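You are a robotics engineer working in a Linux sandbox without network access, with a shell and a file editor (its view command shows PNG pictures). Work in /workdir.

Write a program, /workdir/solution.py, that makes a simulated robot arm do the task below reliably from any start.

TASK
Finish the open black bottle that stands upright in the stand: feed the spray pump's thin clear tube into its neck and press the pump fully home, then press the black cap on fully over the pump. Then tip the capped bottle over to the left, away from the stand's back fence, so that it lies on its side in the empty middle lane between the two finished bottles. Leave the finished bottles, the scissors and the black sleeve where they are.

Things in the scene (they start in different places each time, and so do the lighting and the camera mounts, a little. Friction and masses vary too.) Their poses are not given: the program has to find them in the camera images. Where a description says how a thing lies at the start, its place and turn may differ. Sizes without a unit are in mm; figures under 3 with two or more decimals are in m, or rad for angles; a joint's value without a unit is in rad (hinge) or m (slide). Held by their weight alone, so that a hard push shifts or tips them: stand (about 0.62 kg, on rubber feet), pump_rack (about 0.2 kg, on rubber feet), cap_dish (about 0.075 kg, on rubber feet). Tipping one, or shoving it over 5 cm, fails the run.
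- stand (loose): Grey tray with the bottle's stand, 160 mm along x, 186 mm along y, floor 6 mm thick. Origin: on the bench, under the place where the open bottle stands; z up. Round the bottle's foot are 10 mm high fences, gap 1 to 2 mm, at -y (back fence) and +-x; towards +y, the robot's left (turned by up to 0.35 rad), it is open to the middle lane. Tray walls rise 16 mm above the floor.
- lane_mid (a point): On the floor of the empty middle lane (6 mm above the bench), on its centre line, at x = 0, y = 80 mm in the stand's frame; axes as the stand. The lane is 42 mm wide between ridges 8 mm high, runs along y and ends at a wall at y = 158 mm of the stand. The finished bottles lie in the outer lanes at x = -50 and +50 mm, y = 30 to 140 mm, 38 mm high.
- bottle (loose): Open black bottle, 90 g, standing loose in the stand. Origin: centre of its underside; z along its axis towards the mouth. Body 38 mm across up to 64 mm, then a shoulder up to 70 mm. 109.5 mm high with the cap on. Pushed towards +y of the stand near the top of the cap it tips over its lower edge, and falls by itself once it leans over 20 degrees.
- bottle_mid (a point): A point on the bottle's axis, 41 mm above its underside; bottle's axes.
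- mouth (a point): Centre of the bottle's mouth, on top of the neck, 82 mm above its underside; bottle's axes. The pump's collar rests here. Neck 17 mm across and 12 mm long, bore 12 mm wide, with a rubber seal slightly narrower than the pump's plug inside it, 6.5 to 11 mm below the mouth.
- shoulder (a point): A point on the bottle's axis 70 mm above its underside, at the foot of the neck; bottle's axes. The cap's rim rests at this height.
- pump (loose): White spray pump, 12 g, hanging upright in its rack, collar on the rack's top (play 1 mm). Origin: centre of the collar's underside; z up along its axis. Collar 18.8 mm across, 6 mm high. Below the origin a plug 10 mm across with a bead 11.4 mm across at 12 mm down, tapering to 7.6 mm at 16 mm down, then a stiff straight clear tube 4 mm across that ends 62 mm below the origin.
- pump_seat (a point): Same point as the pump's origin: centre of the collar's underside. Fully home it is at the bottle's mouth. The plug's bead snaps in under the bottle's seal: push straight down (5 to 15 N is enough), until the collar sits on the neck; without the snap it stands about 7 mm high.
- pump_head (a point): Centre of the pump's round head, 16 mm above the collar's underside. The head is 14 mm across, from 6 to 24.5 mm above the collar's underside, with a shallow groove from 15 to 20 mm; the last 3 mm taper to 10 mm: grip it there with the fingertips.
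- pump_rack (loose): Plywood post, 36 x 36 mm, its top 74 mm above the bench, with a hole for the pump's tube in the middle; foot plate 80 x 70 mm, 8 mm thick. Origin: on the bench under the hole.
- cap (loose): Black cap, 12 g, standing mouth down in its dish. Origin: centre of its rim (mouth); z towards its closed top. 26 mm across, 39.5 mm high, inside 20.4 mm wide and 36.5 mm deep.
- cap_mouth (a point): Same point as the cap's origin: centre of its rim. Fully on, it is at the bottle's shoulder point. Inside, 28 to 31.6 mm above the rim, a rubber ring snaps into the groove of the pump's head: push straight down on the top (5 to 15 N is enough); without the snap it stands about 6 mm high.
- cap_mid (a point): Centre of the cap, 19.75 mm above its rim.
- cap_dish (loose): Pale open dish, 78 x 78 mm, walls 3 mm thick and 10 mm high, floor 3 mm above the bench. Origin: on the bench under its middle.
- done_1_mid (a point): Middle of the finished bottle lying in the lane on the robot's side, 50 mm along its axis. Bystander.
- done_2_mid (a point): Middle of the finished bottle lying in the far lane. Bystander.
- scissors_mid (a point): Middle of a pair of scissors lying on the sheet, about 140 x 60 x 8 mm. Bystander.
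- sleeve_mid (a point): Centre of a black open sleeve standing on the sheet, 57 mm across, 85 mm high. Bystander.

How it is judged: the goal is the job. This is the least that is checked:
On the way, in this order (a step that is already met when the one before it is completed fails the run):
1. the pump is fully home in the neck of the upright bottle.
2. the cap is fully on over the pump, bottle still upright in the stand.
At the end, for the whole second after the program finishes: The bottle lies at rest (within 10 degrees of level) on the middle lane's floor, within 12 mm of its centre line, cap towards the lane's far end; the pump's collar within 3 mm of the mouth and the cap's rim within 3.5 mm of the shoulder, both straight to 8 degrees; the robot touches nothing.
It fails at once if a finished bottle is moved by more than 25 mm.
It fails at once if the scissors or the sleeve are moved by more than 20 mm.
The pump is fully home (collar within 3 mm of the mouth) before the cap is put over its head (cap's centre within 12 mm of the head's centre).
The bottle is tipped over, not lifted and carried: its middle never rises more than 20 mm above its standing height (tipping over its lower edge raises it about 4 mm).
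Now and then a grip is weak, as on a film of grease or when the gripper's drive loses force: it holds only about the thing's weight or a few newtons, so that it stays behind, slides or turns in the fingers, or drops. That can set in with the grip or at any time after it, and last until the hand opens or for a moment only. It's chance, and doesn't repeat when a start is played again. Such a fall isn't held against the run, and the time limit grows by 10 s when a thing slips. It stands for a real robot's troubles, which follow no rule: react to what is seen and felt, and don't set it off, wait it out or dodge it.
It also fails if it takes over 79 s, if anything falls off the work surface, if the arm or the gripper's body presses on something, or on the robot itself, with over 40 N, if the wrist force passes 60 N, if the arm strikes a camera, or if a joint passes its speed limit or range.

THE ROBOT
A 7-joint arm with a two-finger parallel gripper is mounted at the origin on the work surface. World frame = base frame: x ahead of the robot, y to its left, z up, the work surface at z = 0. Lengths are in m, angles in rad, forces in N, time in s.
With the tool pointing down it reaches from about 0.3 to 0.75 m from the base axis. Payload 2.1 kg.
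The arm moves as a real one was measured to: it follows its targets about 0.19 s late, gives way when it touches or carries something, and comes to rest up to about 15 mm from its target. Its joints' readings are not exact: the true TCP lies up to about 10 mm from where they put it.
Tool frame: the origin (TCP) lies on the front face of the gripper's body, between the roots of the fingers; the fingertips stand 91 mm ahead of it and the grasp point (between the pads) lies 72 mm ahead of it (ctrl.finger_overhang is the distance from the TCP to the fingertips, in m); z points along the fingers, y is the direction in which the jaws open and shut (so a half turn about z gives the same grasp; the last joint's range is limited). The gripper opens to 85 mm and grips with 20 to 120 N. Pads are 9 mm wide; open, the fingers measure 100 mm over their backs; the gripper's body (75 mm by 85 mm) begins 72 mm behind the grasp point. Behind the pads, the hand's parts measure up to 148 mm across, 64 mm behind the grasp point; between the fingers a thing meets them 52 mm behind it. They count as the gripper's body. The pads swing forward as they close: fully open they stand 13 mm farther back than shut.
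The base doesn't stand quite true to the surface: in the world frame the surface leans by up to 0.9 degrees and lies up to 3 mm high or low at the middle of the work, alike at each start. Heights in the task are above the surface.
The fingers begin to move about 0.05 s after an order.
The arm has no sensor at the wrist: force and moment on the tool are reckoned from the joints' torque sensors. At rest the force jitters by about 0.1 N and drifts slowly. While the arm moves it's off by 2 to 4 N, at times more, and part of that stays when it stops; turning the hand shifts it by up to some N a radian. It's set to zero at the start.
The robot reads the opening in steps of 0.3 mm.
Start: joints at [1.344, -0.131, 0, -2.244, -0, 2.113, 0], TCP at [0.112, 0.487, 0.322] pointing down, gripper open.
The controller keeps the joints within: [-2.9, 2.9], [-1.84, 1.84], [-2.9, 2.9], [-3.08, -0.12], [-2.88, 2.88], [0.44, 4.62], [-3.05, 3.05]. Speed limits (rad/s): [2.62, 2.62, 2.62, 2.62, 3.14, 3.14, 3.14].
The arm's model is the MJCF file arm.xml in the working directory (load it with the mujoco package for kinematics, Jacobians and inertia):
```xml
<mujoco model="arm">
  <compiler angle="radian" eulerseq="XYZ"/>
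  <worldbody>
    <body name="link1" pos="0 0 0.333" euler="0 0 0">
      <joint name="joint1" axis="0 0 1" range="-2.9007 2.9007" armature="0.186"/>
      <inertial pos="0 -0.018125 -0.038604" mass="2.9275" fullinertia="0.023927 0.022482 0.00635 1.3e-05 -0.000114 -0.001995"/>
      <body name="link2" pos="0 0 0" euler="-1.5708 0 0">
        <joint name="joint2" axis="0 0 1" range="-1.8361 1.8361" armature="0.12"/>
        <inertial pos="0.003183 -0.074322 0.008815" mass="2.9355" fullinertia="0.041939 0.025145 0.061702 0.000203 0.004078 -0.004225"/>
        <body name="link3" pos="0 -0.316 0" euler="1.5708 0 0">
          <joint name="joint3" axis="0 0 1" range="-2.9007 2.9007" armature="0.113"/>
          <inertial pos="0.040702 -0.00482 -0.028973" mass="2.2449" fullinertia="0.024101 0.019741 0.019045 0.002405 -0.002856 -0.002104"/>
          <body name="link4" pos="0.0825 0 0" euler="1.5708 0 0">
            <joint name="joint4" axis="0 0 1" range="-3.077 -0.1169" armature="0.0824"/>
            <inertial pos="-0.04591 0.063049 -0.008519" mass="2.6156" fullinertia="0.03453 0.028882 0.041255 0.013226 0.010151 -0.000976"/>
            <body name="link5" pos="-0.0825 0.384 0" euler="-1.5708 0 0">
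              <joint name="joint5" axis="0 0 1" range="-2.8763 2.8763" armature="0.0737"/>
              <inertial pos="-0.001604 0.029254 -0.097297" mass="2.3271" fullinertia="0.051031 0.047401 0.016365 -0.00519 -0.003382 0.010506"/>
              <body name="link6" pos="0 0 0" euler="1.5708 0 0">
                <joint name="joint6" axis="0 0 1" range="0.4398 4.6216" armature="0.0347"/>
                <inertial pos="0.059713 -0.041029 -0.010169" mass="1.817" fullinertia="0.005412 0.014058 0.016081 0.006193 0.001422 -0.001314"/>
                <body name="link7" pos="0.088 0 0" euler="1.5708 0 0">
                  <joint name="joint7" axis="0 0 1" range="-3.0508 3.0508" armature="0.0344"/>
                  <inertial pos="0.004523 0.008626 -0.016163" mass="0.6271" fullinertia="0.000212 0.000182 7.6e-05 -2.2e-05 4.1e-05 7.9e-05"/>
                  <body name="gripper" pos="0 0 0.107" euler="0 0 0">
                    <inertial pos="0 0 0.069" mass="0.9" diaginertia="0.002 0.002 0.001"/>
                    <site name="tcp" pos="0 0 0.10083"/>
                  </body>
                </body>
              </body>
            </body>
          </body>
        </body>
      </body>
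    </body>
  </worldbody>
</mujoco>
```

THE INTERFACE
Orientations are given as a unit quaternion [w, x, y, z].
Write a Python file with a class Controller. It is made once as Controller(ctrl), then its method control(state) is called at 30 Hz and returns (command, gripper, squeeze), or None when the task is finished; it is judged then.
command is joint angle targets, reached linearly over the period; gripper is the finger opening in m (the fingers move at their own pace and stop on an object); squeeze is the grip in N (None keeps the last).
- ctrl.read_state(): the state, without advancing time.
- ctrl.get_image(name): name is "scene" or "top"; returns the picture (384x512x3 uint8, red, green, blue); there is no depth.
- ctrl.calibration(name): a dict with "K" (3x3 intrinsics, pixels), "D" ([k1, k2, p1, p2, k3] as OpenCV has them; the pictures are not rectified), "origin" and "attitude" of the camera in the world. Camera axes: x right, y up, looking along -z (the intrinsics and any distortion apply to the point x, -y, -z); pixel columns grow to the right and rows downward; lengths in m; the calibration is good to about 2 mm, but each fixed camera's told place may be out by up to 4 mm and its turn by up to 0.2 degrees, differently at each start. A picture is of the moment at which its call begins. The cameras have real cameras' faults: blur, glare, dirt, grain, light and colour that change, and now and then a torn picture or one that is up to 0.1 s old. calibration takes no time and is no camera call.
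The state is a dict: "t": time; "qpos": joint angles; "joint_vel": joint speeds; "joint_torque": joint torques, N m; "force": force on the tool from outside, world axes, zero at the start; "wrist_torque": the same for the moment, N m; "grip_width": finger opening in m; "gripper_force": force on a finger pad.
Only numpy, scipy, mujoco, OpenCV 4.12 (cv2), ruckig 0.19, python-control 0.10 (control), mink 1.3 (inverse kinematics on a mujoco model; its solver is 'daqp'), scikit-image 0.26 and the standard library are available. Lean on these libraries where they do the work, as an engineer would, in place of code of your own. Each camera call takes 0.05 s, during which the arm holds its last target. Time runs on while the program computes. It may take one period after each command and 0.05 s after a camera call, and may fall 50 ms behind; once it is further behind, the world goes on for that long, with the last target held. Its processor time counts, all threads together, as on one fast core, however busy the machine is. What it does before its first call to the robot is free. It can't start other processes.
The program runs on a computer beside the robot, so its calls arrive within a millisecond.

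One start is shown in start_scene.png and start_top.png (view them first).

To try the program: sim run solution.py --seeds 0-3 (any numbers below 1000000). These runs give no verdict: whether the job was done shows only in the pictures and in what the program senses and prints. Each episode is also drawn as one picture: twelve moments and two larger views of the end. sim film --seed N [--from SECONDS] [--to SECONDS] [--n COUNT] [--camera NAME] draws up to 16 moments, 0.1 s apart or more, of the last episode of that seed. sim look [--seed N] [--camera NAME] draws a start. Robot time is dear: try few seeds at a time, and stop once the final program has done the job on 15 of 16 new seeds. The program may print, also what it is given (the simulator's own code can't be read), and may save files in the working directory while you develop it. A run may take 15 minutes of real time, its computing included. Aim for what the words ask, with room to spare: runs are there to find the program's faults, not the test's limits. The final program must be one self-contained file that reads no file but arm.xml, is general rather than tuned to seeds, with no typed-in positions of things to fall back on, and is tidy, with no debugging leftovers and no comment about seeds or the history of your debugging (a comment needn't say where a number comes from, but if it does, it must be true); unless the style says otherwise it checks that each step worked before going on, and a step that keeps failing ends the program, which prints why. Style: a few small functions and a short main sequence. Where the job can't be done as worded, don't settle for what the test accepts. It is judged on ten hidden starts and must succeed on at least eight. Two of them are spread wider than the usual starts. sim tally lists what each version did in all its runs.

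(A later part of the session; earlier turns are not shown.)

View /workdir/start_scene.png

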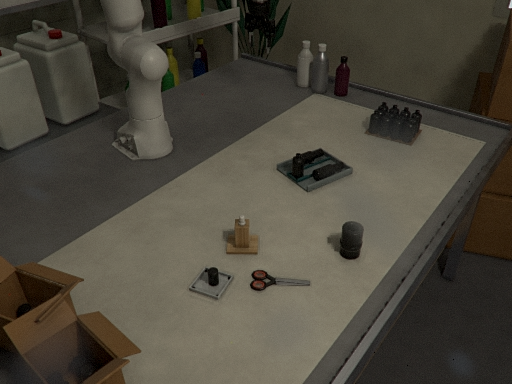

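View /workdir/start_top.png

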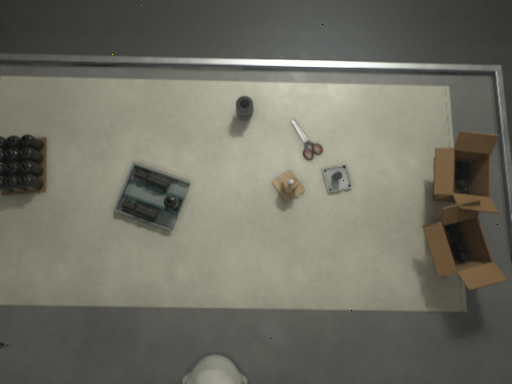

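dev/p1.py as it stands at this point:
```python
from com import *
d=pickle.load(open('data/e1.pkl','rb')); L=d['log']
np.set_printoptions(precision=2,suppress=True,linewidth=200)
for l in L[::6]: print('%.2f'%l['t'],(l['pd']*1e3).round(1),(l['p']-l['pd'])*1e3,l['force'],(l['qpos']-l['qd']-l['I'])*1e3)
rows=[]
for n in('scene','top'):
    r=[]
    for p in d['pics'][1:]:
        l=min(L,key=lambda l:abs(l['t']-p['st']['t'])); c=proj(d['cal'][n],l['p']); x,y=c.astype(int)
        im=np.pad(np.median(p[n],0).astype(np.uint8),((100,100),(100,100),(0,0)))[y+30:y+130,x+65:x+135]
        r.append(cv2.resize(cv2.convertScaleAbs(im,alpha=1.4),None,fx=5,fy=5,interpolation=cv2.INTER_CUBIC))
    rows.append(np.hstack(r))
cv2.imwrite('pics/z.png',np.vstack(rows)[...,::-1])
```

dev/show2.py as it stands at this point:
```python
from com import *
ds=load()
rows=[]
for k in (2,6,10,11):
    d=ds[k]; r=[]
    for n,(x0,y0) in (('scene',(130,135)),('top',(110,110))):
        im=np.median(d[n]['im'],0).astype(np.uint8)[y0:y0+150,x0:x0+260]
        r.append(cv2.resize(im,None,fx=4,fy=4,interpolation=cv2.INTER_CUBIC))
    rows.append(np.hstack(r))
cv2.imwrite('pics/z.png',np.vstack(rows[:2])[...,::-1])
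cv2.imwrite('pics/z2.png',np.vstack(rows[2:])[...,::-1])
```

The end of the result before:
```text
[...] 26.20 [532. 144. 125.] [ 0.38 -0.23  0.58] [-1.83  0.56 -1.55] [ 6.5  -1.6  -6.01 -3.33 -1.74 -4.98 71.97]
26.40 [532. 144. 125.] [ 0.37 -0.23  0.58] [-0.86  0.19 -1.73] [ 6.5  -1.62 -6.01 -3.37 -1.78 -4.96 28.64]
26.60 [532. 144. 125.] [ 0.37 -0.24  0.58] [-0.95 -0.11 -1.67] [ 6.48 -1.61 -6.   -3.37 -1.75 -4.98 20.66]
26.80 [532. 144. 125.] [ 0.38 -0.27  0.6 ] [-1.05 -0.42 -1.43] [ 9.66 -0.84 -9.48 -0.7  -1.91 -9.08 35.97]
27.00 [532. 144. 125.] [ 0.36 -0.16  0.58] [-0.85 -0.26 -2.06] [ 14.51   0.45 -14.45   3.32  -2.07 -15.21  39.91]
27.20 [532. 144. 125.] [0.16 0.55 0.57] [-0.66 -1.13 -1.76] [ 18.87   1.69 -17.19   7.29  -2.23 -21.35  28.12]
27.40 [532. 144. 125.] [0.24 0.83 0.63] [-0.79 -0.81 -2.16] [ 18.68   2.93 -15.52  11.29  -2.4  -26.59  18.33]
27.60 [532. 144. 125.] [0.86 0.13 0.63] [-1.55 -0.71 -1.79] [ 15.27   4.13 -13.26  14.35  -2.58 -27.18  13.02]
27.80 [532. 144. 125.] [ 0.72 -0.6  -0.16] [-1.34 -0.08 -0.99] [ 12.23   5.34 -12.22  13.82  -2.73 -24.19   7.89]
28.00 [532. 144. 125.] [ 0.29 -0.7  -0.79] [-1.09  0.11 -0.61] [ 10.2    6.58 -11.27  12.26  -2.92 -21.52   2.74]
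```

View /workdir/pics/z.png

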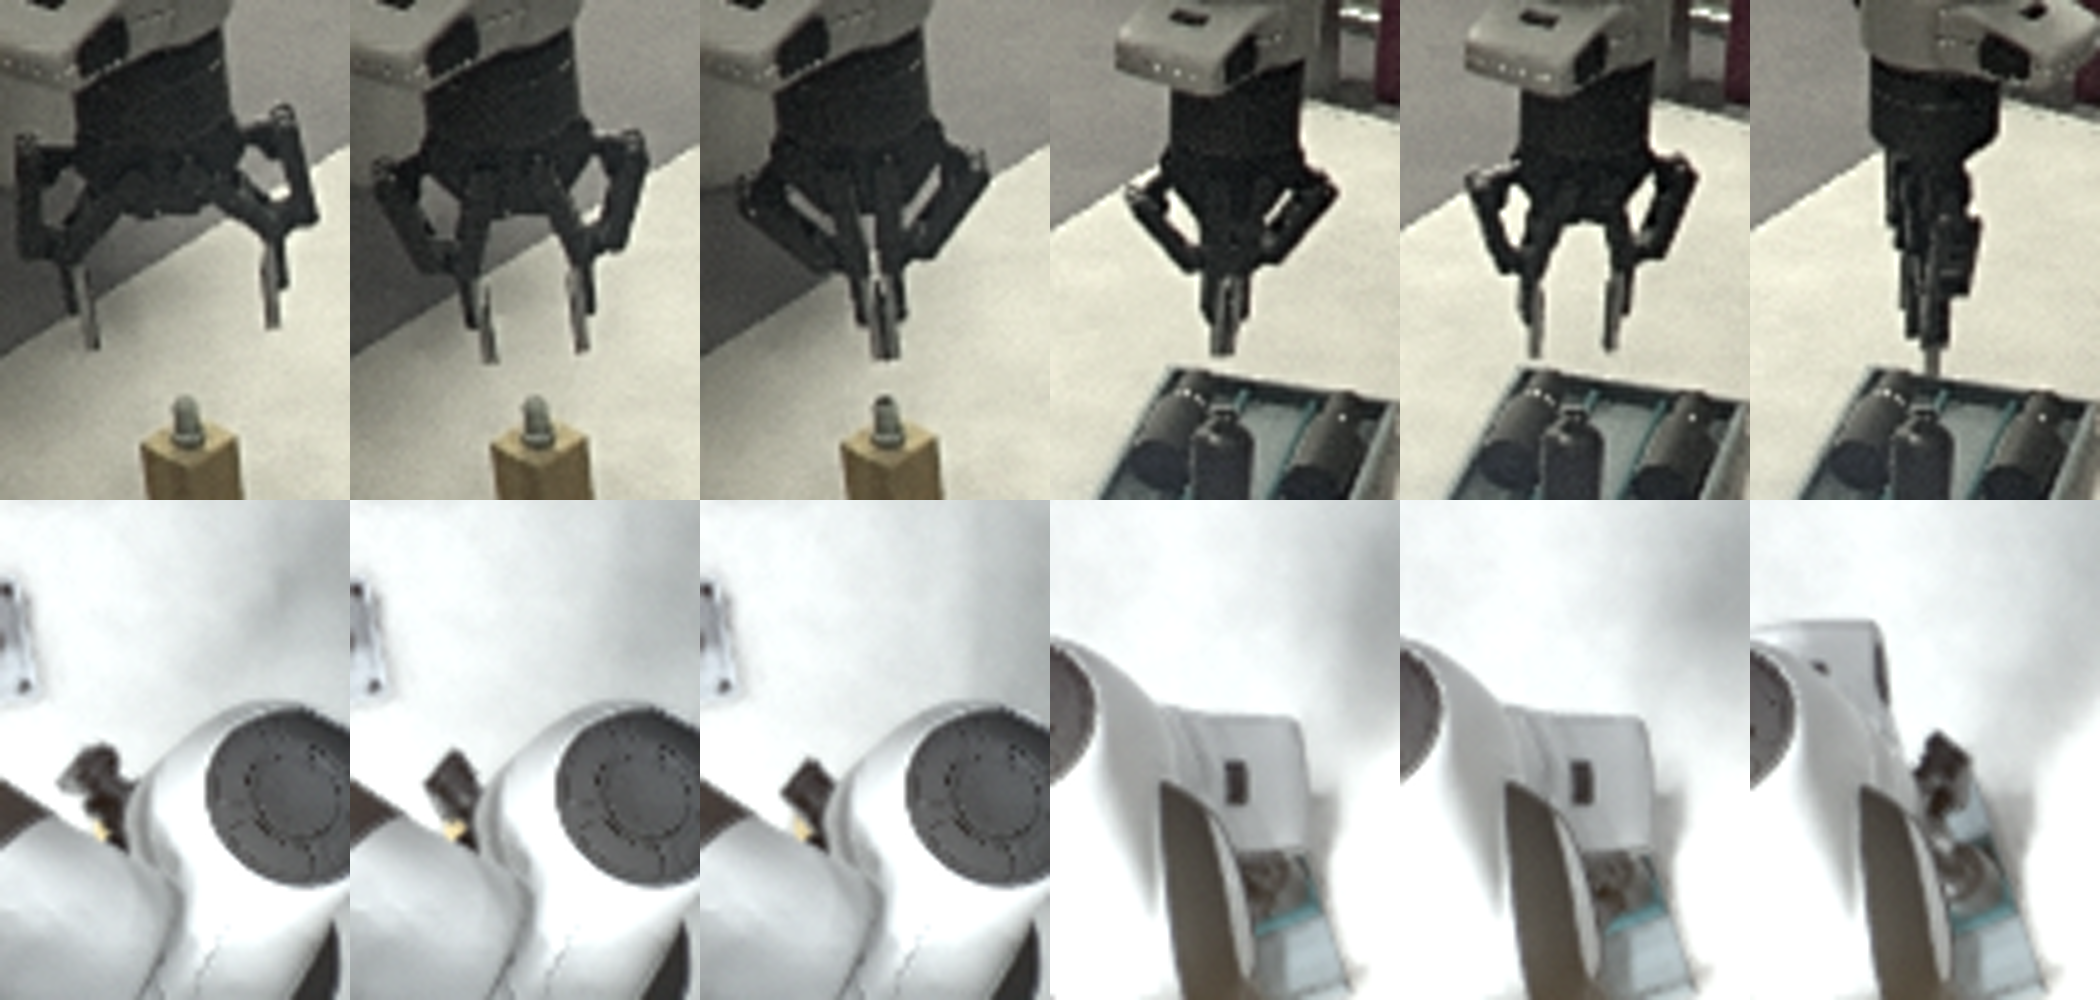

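```bash
cd /workdir; cat > dev/sysid.py <<'E'
import pickle,numpy as np,mujoco
from scipy.optimize import least_squares
np.set_printoptions(precision=3,suppress=True,linewidth=200)
L=pickle.load(open('data/e1.pkl','rb'))['log']
m=mujoco.MjModel.from_xml_path('arm.xml'); m.opt.gravity[:]=0; m.opt.timestep=1/300; d=mujoco.MjData(m)
t=np.array([l['t'] for l in L]); U=np.array([l['qd']+l['I'] for l in L]); Q=np.array([l['qpos'] for l in L])
# knots of commanded target
tk=np.r_[np.c_[t,t+1/30-1e-6].ravel()]; Uk=np.stack([np.r_[U[:1],U[:-1]],U],1).reshape(-1,7)
Kq=np.array([40,30,50,25,35,25,10.]);Kqd=np.array([4,6,5,5,3,2,1.])
def sim(x):
    m.dof_frictionloss[:]=abs(x[:7]); m.dof_solimp[:,:2]=[.99,.999]; m.dof_damping[:]=abs(x[7:14])
    kq=x[14:21]; kx=np.repeat(x[21:23],3); kd=np.repeat(x[23:25],3); delay=x[25]
    m.opt.integrator=3
    mujoco.mj_resetData(m,d); d.qpos[:]=Q[0]; ts=np.arange(0,t[-1]+.01,m.opt.timestep); u=np.stack([np.interp(ts-delay,tk,Uk[:,j]) for j in range(7)],1)
    J=np.zeros((6,7)); out=np.zeros((len(ts),7))
    for i in range(len(ts)):
        out[i]=d.qpos; mujoco.mj_step1(m,d); mujoco.mj_jac(m,d,J[:3],J[3:],d.xpos[-1],m.nbody-1)
        e=u[i]-d.qpos
        d.qfrc_applied[:]=kq*e+J.T@(kx*(J@e)-kd*(J@d.qvel))+d.qfrc_bias
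        mujoco.mj_step2(m,d)
    return np.stack([np.interp(t,ts,out[:,j]) for j in range(7)],1)
if __name__=='__main__':
  x0=np.r_[[1.2,1,1,1,.5,.3,.3],Kqd,Kq,400,15,37,2,.06]
  r=least_squares(lambda x:np.r_[(sim(x)-Q).ravel()*1e3,(x/x0-1)*3],x0,x_scale=x0,diff_step=.02,max_nfev=12)
  print(r.x, (sim(r.x)-Q).std(0)*1e3); np.save('data/sys.npy',r.x)
  import matplotlib.pyplot as P
  f,a=P.subplots(7,figsize=(16,12)); S=sim(r.x)
  for j in range(7): a[j].plot(t,(Q-U)[:,j]*1e3,t,(S-U)[:,j]*1e3); a[j].set_ylim(-60,60)
  P.tight_layout();P.savefig('pics/z.png',dpi=80)
E
time python dev/sysid.py
```

View /workdir/pics/z.png

```text
[  0.764   0.791   0.582   0.649   0.5     0.532   0.127   6.585  12.187  10.904   4.212   3.064   3.254   0.627  40.971  52.547  51.84   12.489  25.583  26.434   4.214 302.663   4.14   31.361
   0.656   0.045] [0.903 2.678 0.778 1.249 0.232 1.479 0.94 ]

real	0m33.140s
user	0m36.343s
sys	0m0.125s
```

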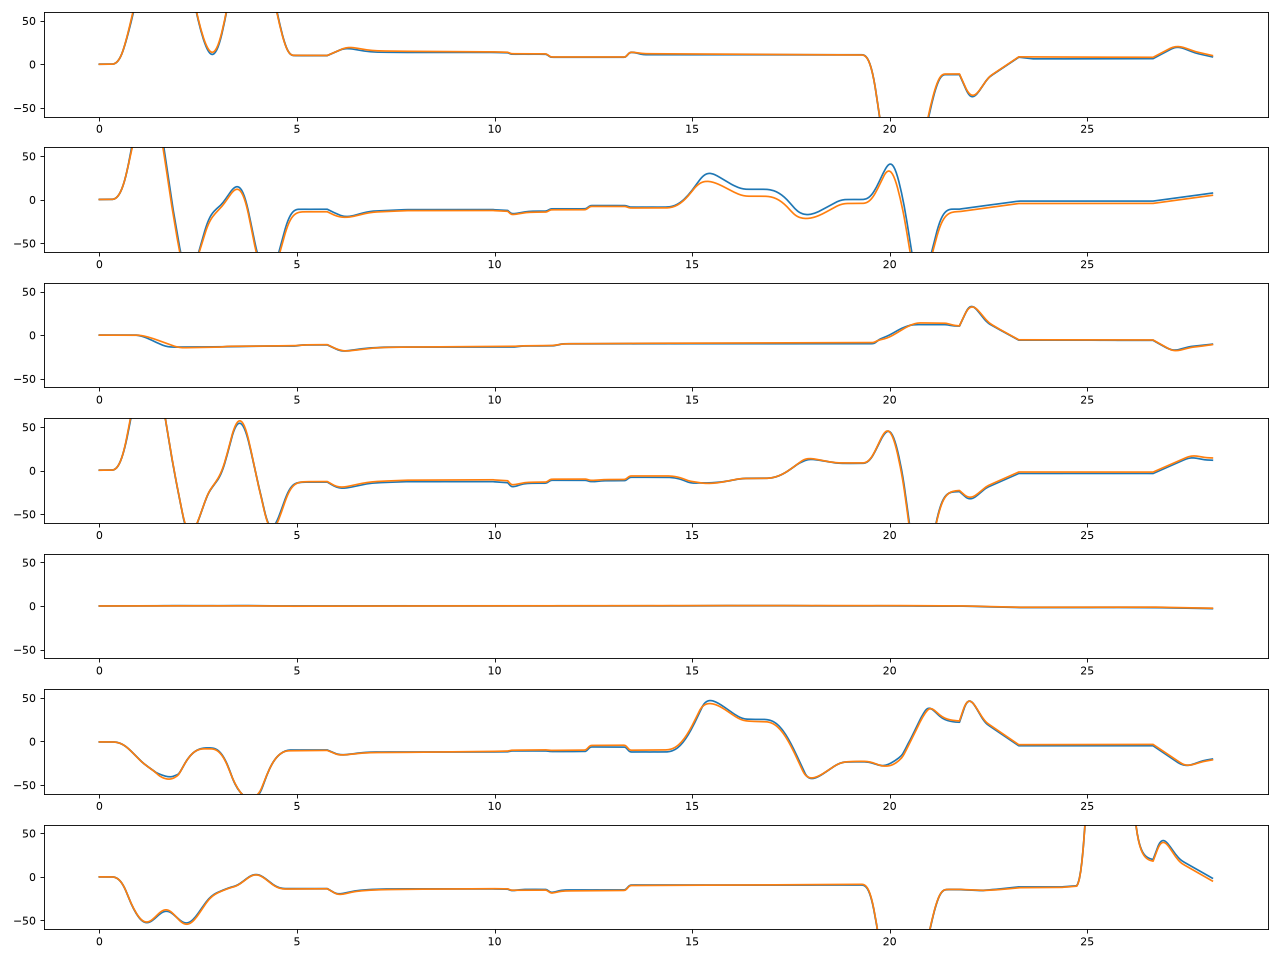

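```bash
cd /workdir; cat > dev/tune.py <<'E'
import pickle,numpy as np,mujoco,mink,itertools
from scipy.spatial.transform import Rotation as Ro
np.set_printoptions(precision=2,suppress=True,linewidth=200)
x=np.load('data/sys.npy')
m=mujoco.MjModel.from_xml_path('arm.xml'); m.opt.gravity[:]=0; m.opt.timestep=1/300; d=mujoco.MjData(m)
m.dof_frictionloss[:]=abs(x[:7])*1.15; m.dof_solimp[:,:2]=[.99,.999]; m.dof_damping[:]=abs(x[7:14]); m.opt.integrator=3
kq=x[14:21]; kx=np.repeat(x[21:23],3); kd=np.repeat(x[23:25],3)
cfg=mink.Configuration(m); q0=np.array([1.344,-.131,0,-2.244,0,2.113,0]); cfg.update(q0)
task=mink.FrameTask('tcp','site',1,1); post=mink.PostureTask(m,[1e-3,1e-3,.03,1e-3,1e-3,1e-3,1e-3]); post.set_target(q0)
p=np.array([.112,.487,.231,1.344]); P=[];seg=[]
for tg,T in [([.42,-.25,.125,-.75],2.2),(0,.6),([.423,-.248,.105,-.75],.6),(0,.4),([.423,-.248,.09,-.75],1.2),([.423,-.248,.19,-.75],1.),([.55,.1,.19,-.9],1.5),(0,.6),([.552,.097,.17,-.9],.6),(0,.4),([.552,.097,.10,-.9],2.5),(0,.5)]:
    tg=np.array(tg) if tg else p; n=int(T*30); seg.append(len(P))
    for i in range(1,n+1):
        u=i/n;u=u**3*(10-15*u+6*u*u);P.append(p+u*(tg-p))
    p=tg
Q=[]
for p in P:
    task.set_target(mink.SE3.from_rotation_and_translation(mink.SO3.from_matrix(Ro.from_euler('z',p[3]).as_matrix()@np.diag([1.,-1,-1])),p[:3]+[0,0,.0906]))
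    for _ in range(3): cfg.integrate_inplace(mink.solve_ik(cfg,[task,post],1.,'daqp',1e-6),1.)
    Q.append(cfg.q.copy())
def run(kp,ki,f,v0,lag=.17,D=14,kv=0):
    mujoco.mj_resetData(m,d); d.qpos[:]=Q[0]; mujoco.mj_forward(m,d); buf=[Q[0]]*D; J=np.zeros((6,7)); I=np.zeros(7); last=Q[0]; E=[]
    F=np.array([11,10,11,13,8,18,12])*1e-3*f
    for k in range(2,len(Q)):
        v=(Q[k]-Q[k-1])*30; e=Q[k-2]-d.qpos
        I=np.clip(I+ki*np.clip(e,-.004,.004)/30,-.03,.03)
        u=Q[k]+lag*v+kp*e+I+F*np.tanh(v/v0)+kv*(v-d.qvel)
        E.append(d.site_xpos[0]+d.site_xmat[0].reshape(3,3)[:,2]*.0906-P[k-2][:3])
        for i in range(10):
            buf.append(last+(u-last)*(i+1)/10); e=buf.pop(0)-d.qpos
            mujoco.mj_step1(m,d); mujoco.mj_jac(m,d,J[:3],J[3:],d.xpos[-1],m.nbody-1)
            d.qfrc_applied[:]=kq*e+J.T@(kx*(J@e)-kd*(J@d.qvel))+d.qfrc_bias; mujoco.mj_step2(m,d)
        last=u
    return np.array(E)*1e3
import matplotlib.pyplot as PL
cs=[(1,4,1,.01,.12),(1.5,6,0,.01,.12),(1.5,6,1,.01,.12),(2,8,.8,.01,.12),(2,8,.8,.01,.12,25),(3,12,.8,.01,.12,14,.1),(3,12,.8,.01,.12,25,.1)]
f,a=PL.subplots(len(cs),figsize=(16,13))
for ax,c in zip(a,cs):
    E=run(*c); ax.plot(E); ax.set_ylim(-4,4); ax.set_title(str(c)); ax.grid(); [ax.axvline(s,c='k',lw=.5) for s in seg]
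PL.tight_layout();PL.savefig('pics/z.png',dpi=80)
E
python dev/tune.py
```

View /workdir/pics/z.png

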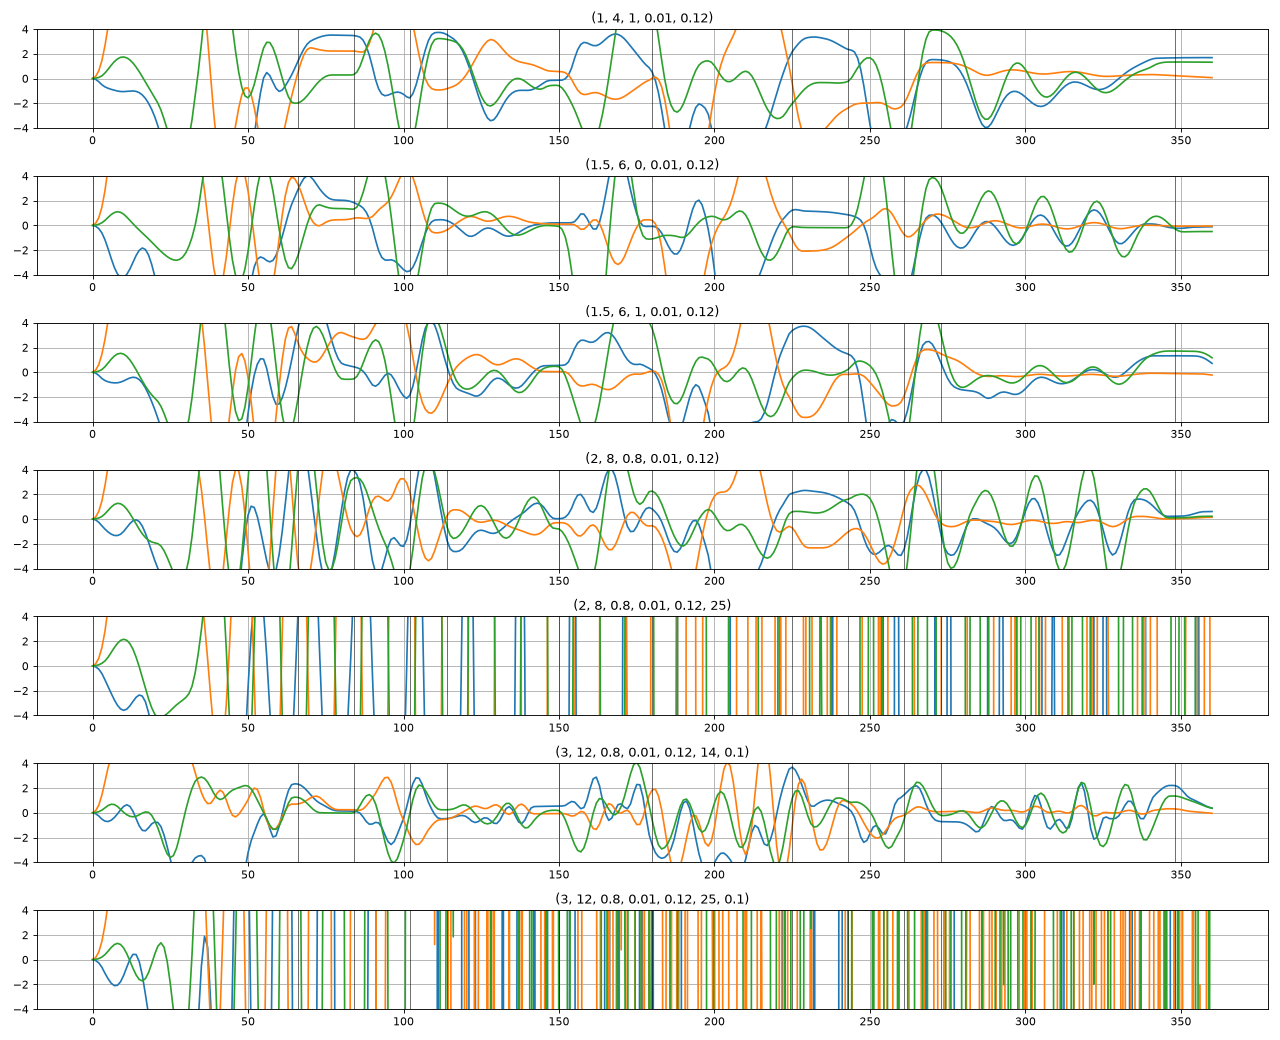

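```bash
cd /workdir; python - <<'E'
s=open('dev/tune.py').read()
s=s[:s.index('def run')]+'''
dd=mujoco.MjData(m); KI=[];DD=[];MM=[]
for q in Q:
    dd.qpos[:]=q; mujoco.mj_forward(m,dd); J=np.zeros((6,7)); mujoco.mj_jac(m,dd,J[:3],J[3:],dd.xpos[-1],m.nbody-1)
    KI.append(np.linalg.inv(np.diag(kq)+J.T@(kx[:,None]*J))); DD.append(np.diag(x[7:14])+J.T@(kd[:,None]*J))
    M=np.zeros((7,7)); 
    for j in range(7): mujoco.mj_mulM(m,dd,M[j],np.eye(7)[j])
    MM.append(M)
def run(par,D=14,fs=1,ks=1):
    kp,ki,kv,f,v0,g,lag,am,cl=par
    m.dof_frictionloss[:]=x[:7]*fs*np.array([1,1.3,1,1,1,1,1])
    mujoco.mj_resetData(m,d); d.qpos[:]=Q[0]; mujoco.mj_forward(m,d); buf=[Q[0]]*D; J=np.zeros((6,7)); I=np.zeros(7); last=Q[0]; E=[]
    for k in range(2,len(Q)):
        v=(Q[k]-Q[k-1])*30; a=(Q[k]-2*Q[k-1]+Q[k-2])*900; e=Q[k-2]-d.qpos
        I=np.clip(I+ki*np.clip(e,-cl,cl)/30,-.03,.03)
        u=Q[k]+lag*v+KI[k]@(am*MM[k]@a+DD[k]@v+f*x[:7]*np.tanh((v+g*e)/v0))+kp*e+I+kv*(v-d.qvel)
        E.append(d.site_xpos[0]+d.site_xmat[0].reshape(3,3)[:,2]*.0906-P[k-2][:3])
        for i in range(10):
            buf.append(last+(u-last)*(i+1)/10); e=buf.pop(0)-d.qpos
            mujoco.mj_step1(m,d); mujoco.mj_jac(m,d,J[:3],J[3:],d.xpos[-1],m.nbody-1)
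            d.qfrc_applied[:]=ks*(kq*e+J.T@(kx*(J@e)))-J.T@(kd*(J@d.qvel))+d.qfrc_bias; mujoco.mj_step2(m,d)
        last=u
    return np.array(E)*1e3
W=np.ones(len(Q)-2); W[:seg[1]+8]=.1; W[seg[5]+15:seg[7]+8]=.1
V=[(14,1,1),(18,.75,1.1),(14,1.3,.9)]
p0=np.array([1,3,.05,.9,.01,2,.01,1,.003])
def cost(z): return np.mean([np.sqrt(np.mean((run(p0*np.exp(z),*v)*W[:,None])**2)) for v in V])
from scipy.optimize import minimize
r=minimize(cost,np.zeros(9),method='Nelder-Mead',options=dict(maxfev=300,initial_simplex=np.r_[np.zeros((1,9)),np.eye(9)*.5]))
np.set_printoptions(precision=4);print(cost(np.zeros(9)),r.fun,p0*np.exp(r.x))
import matplotlib.pyplot as PL
f,a=PL.subplots(4,figsize=(16,10))
for ax,c in zip(a,V+[(23,.7,1.1)]):
    E=run(p0*np.exp(r.x),*c); ax.plot(E); ax.set_ylim(-4,4); ax.set_title(str(c)); ax.grid(); [ax.axvline(s,c='k',lw=.5) for s in seg]
PL.tight_layout();PL.savefig('pics/z.png',dpi=80)
'''
open('dev/tune2.py','w').write(s)
E
time python dev/tune2.py
```

View /workdir/pics/z.png

```text
0.6337691295127906 0.4275364959457866 [1.9621 0.5113 0.1123 0.8256 0.0043 1.9317 0.0244 1.0258 0.0048]

real	1m14.275s
user	1m14.684s
sys	0m0.107s
```

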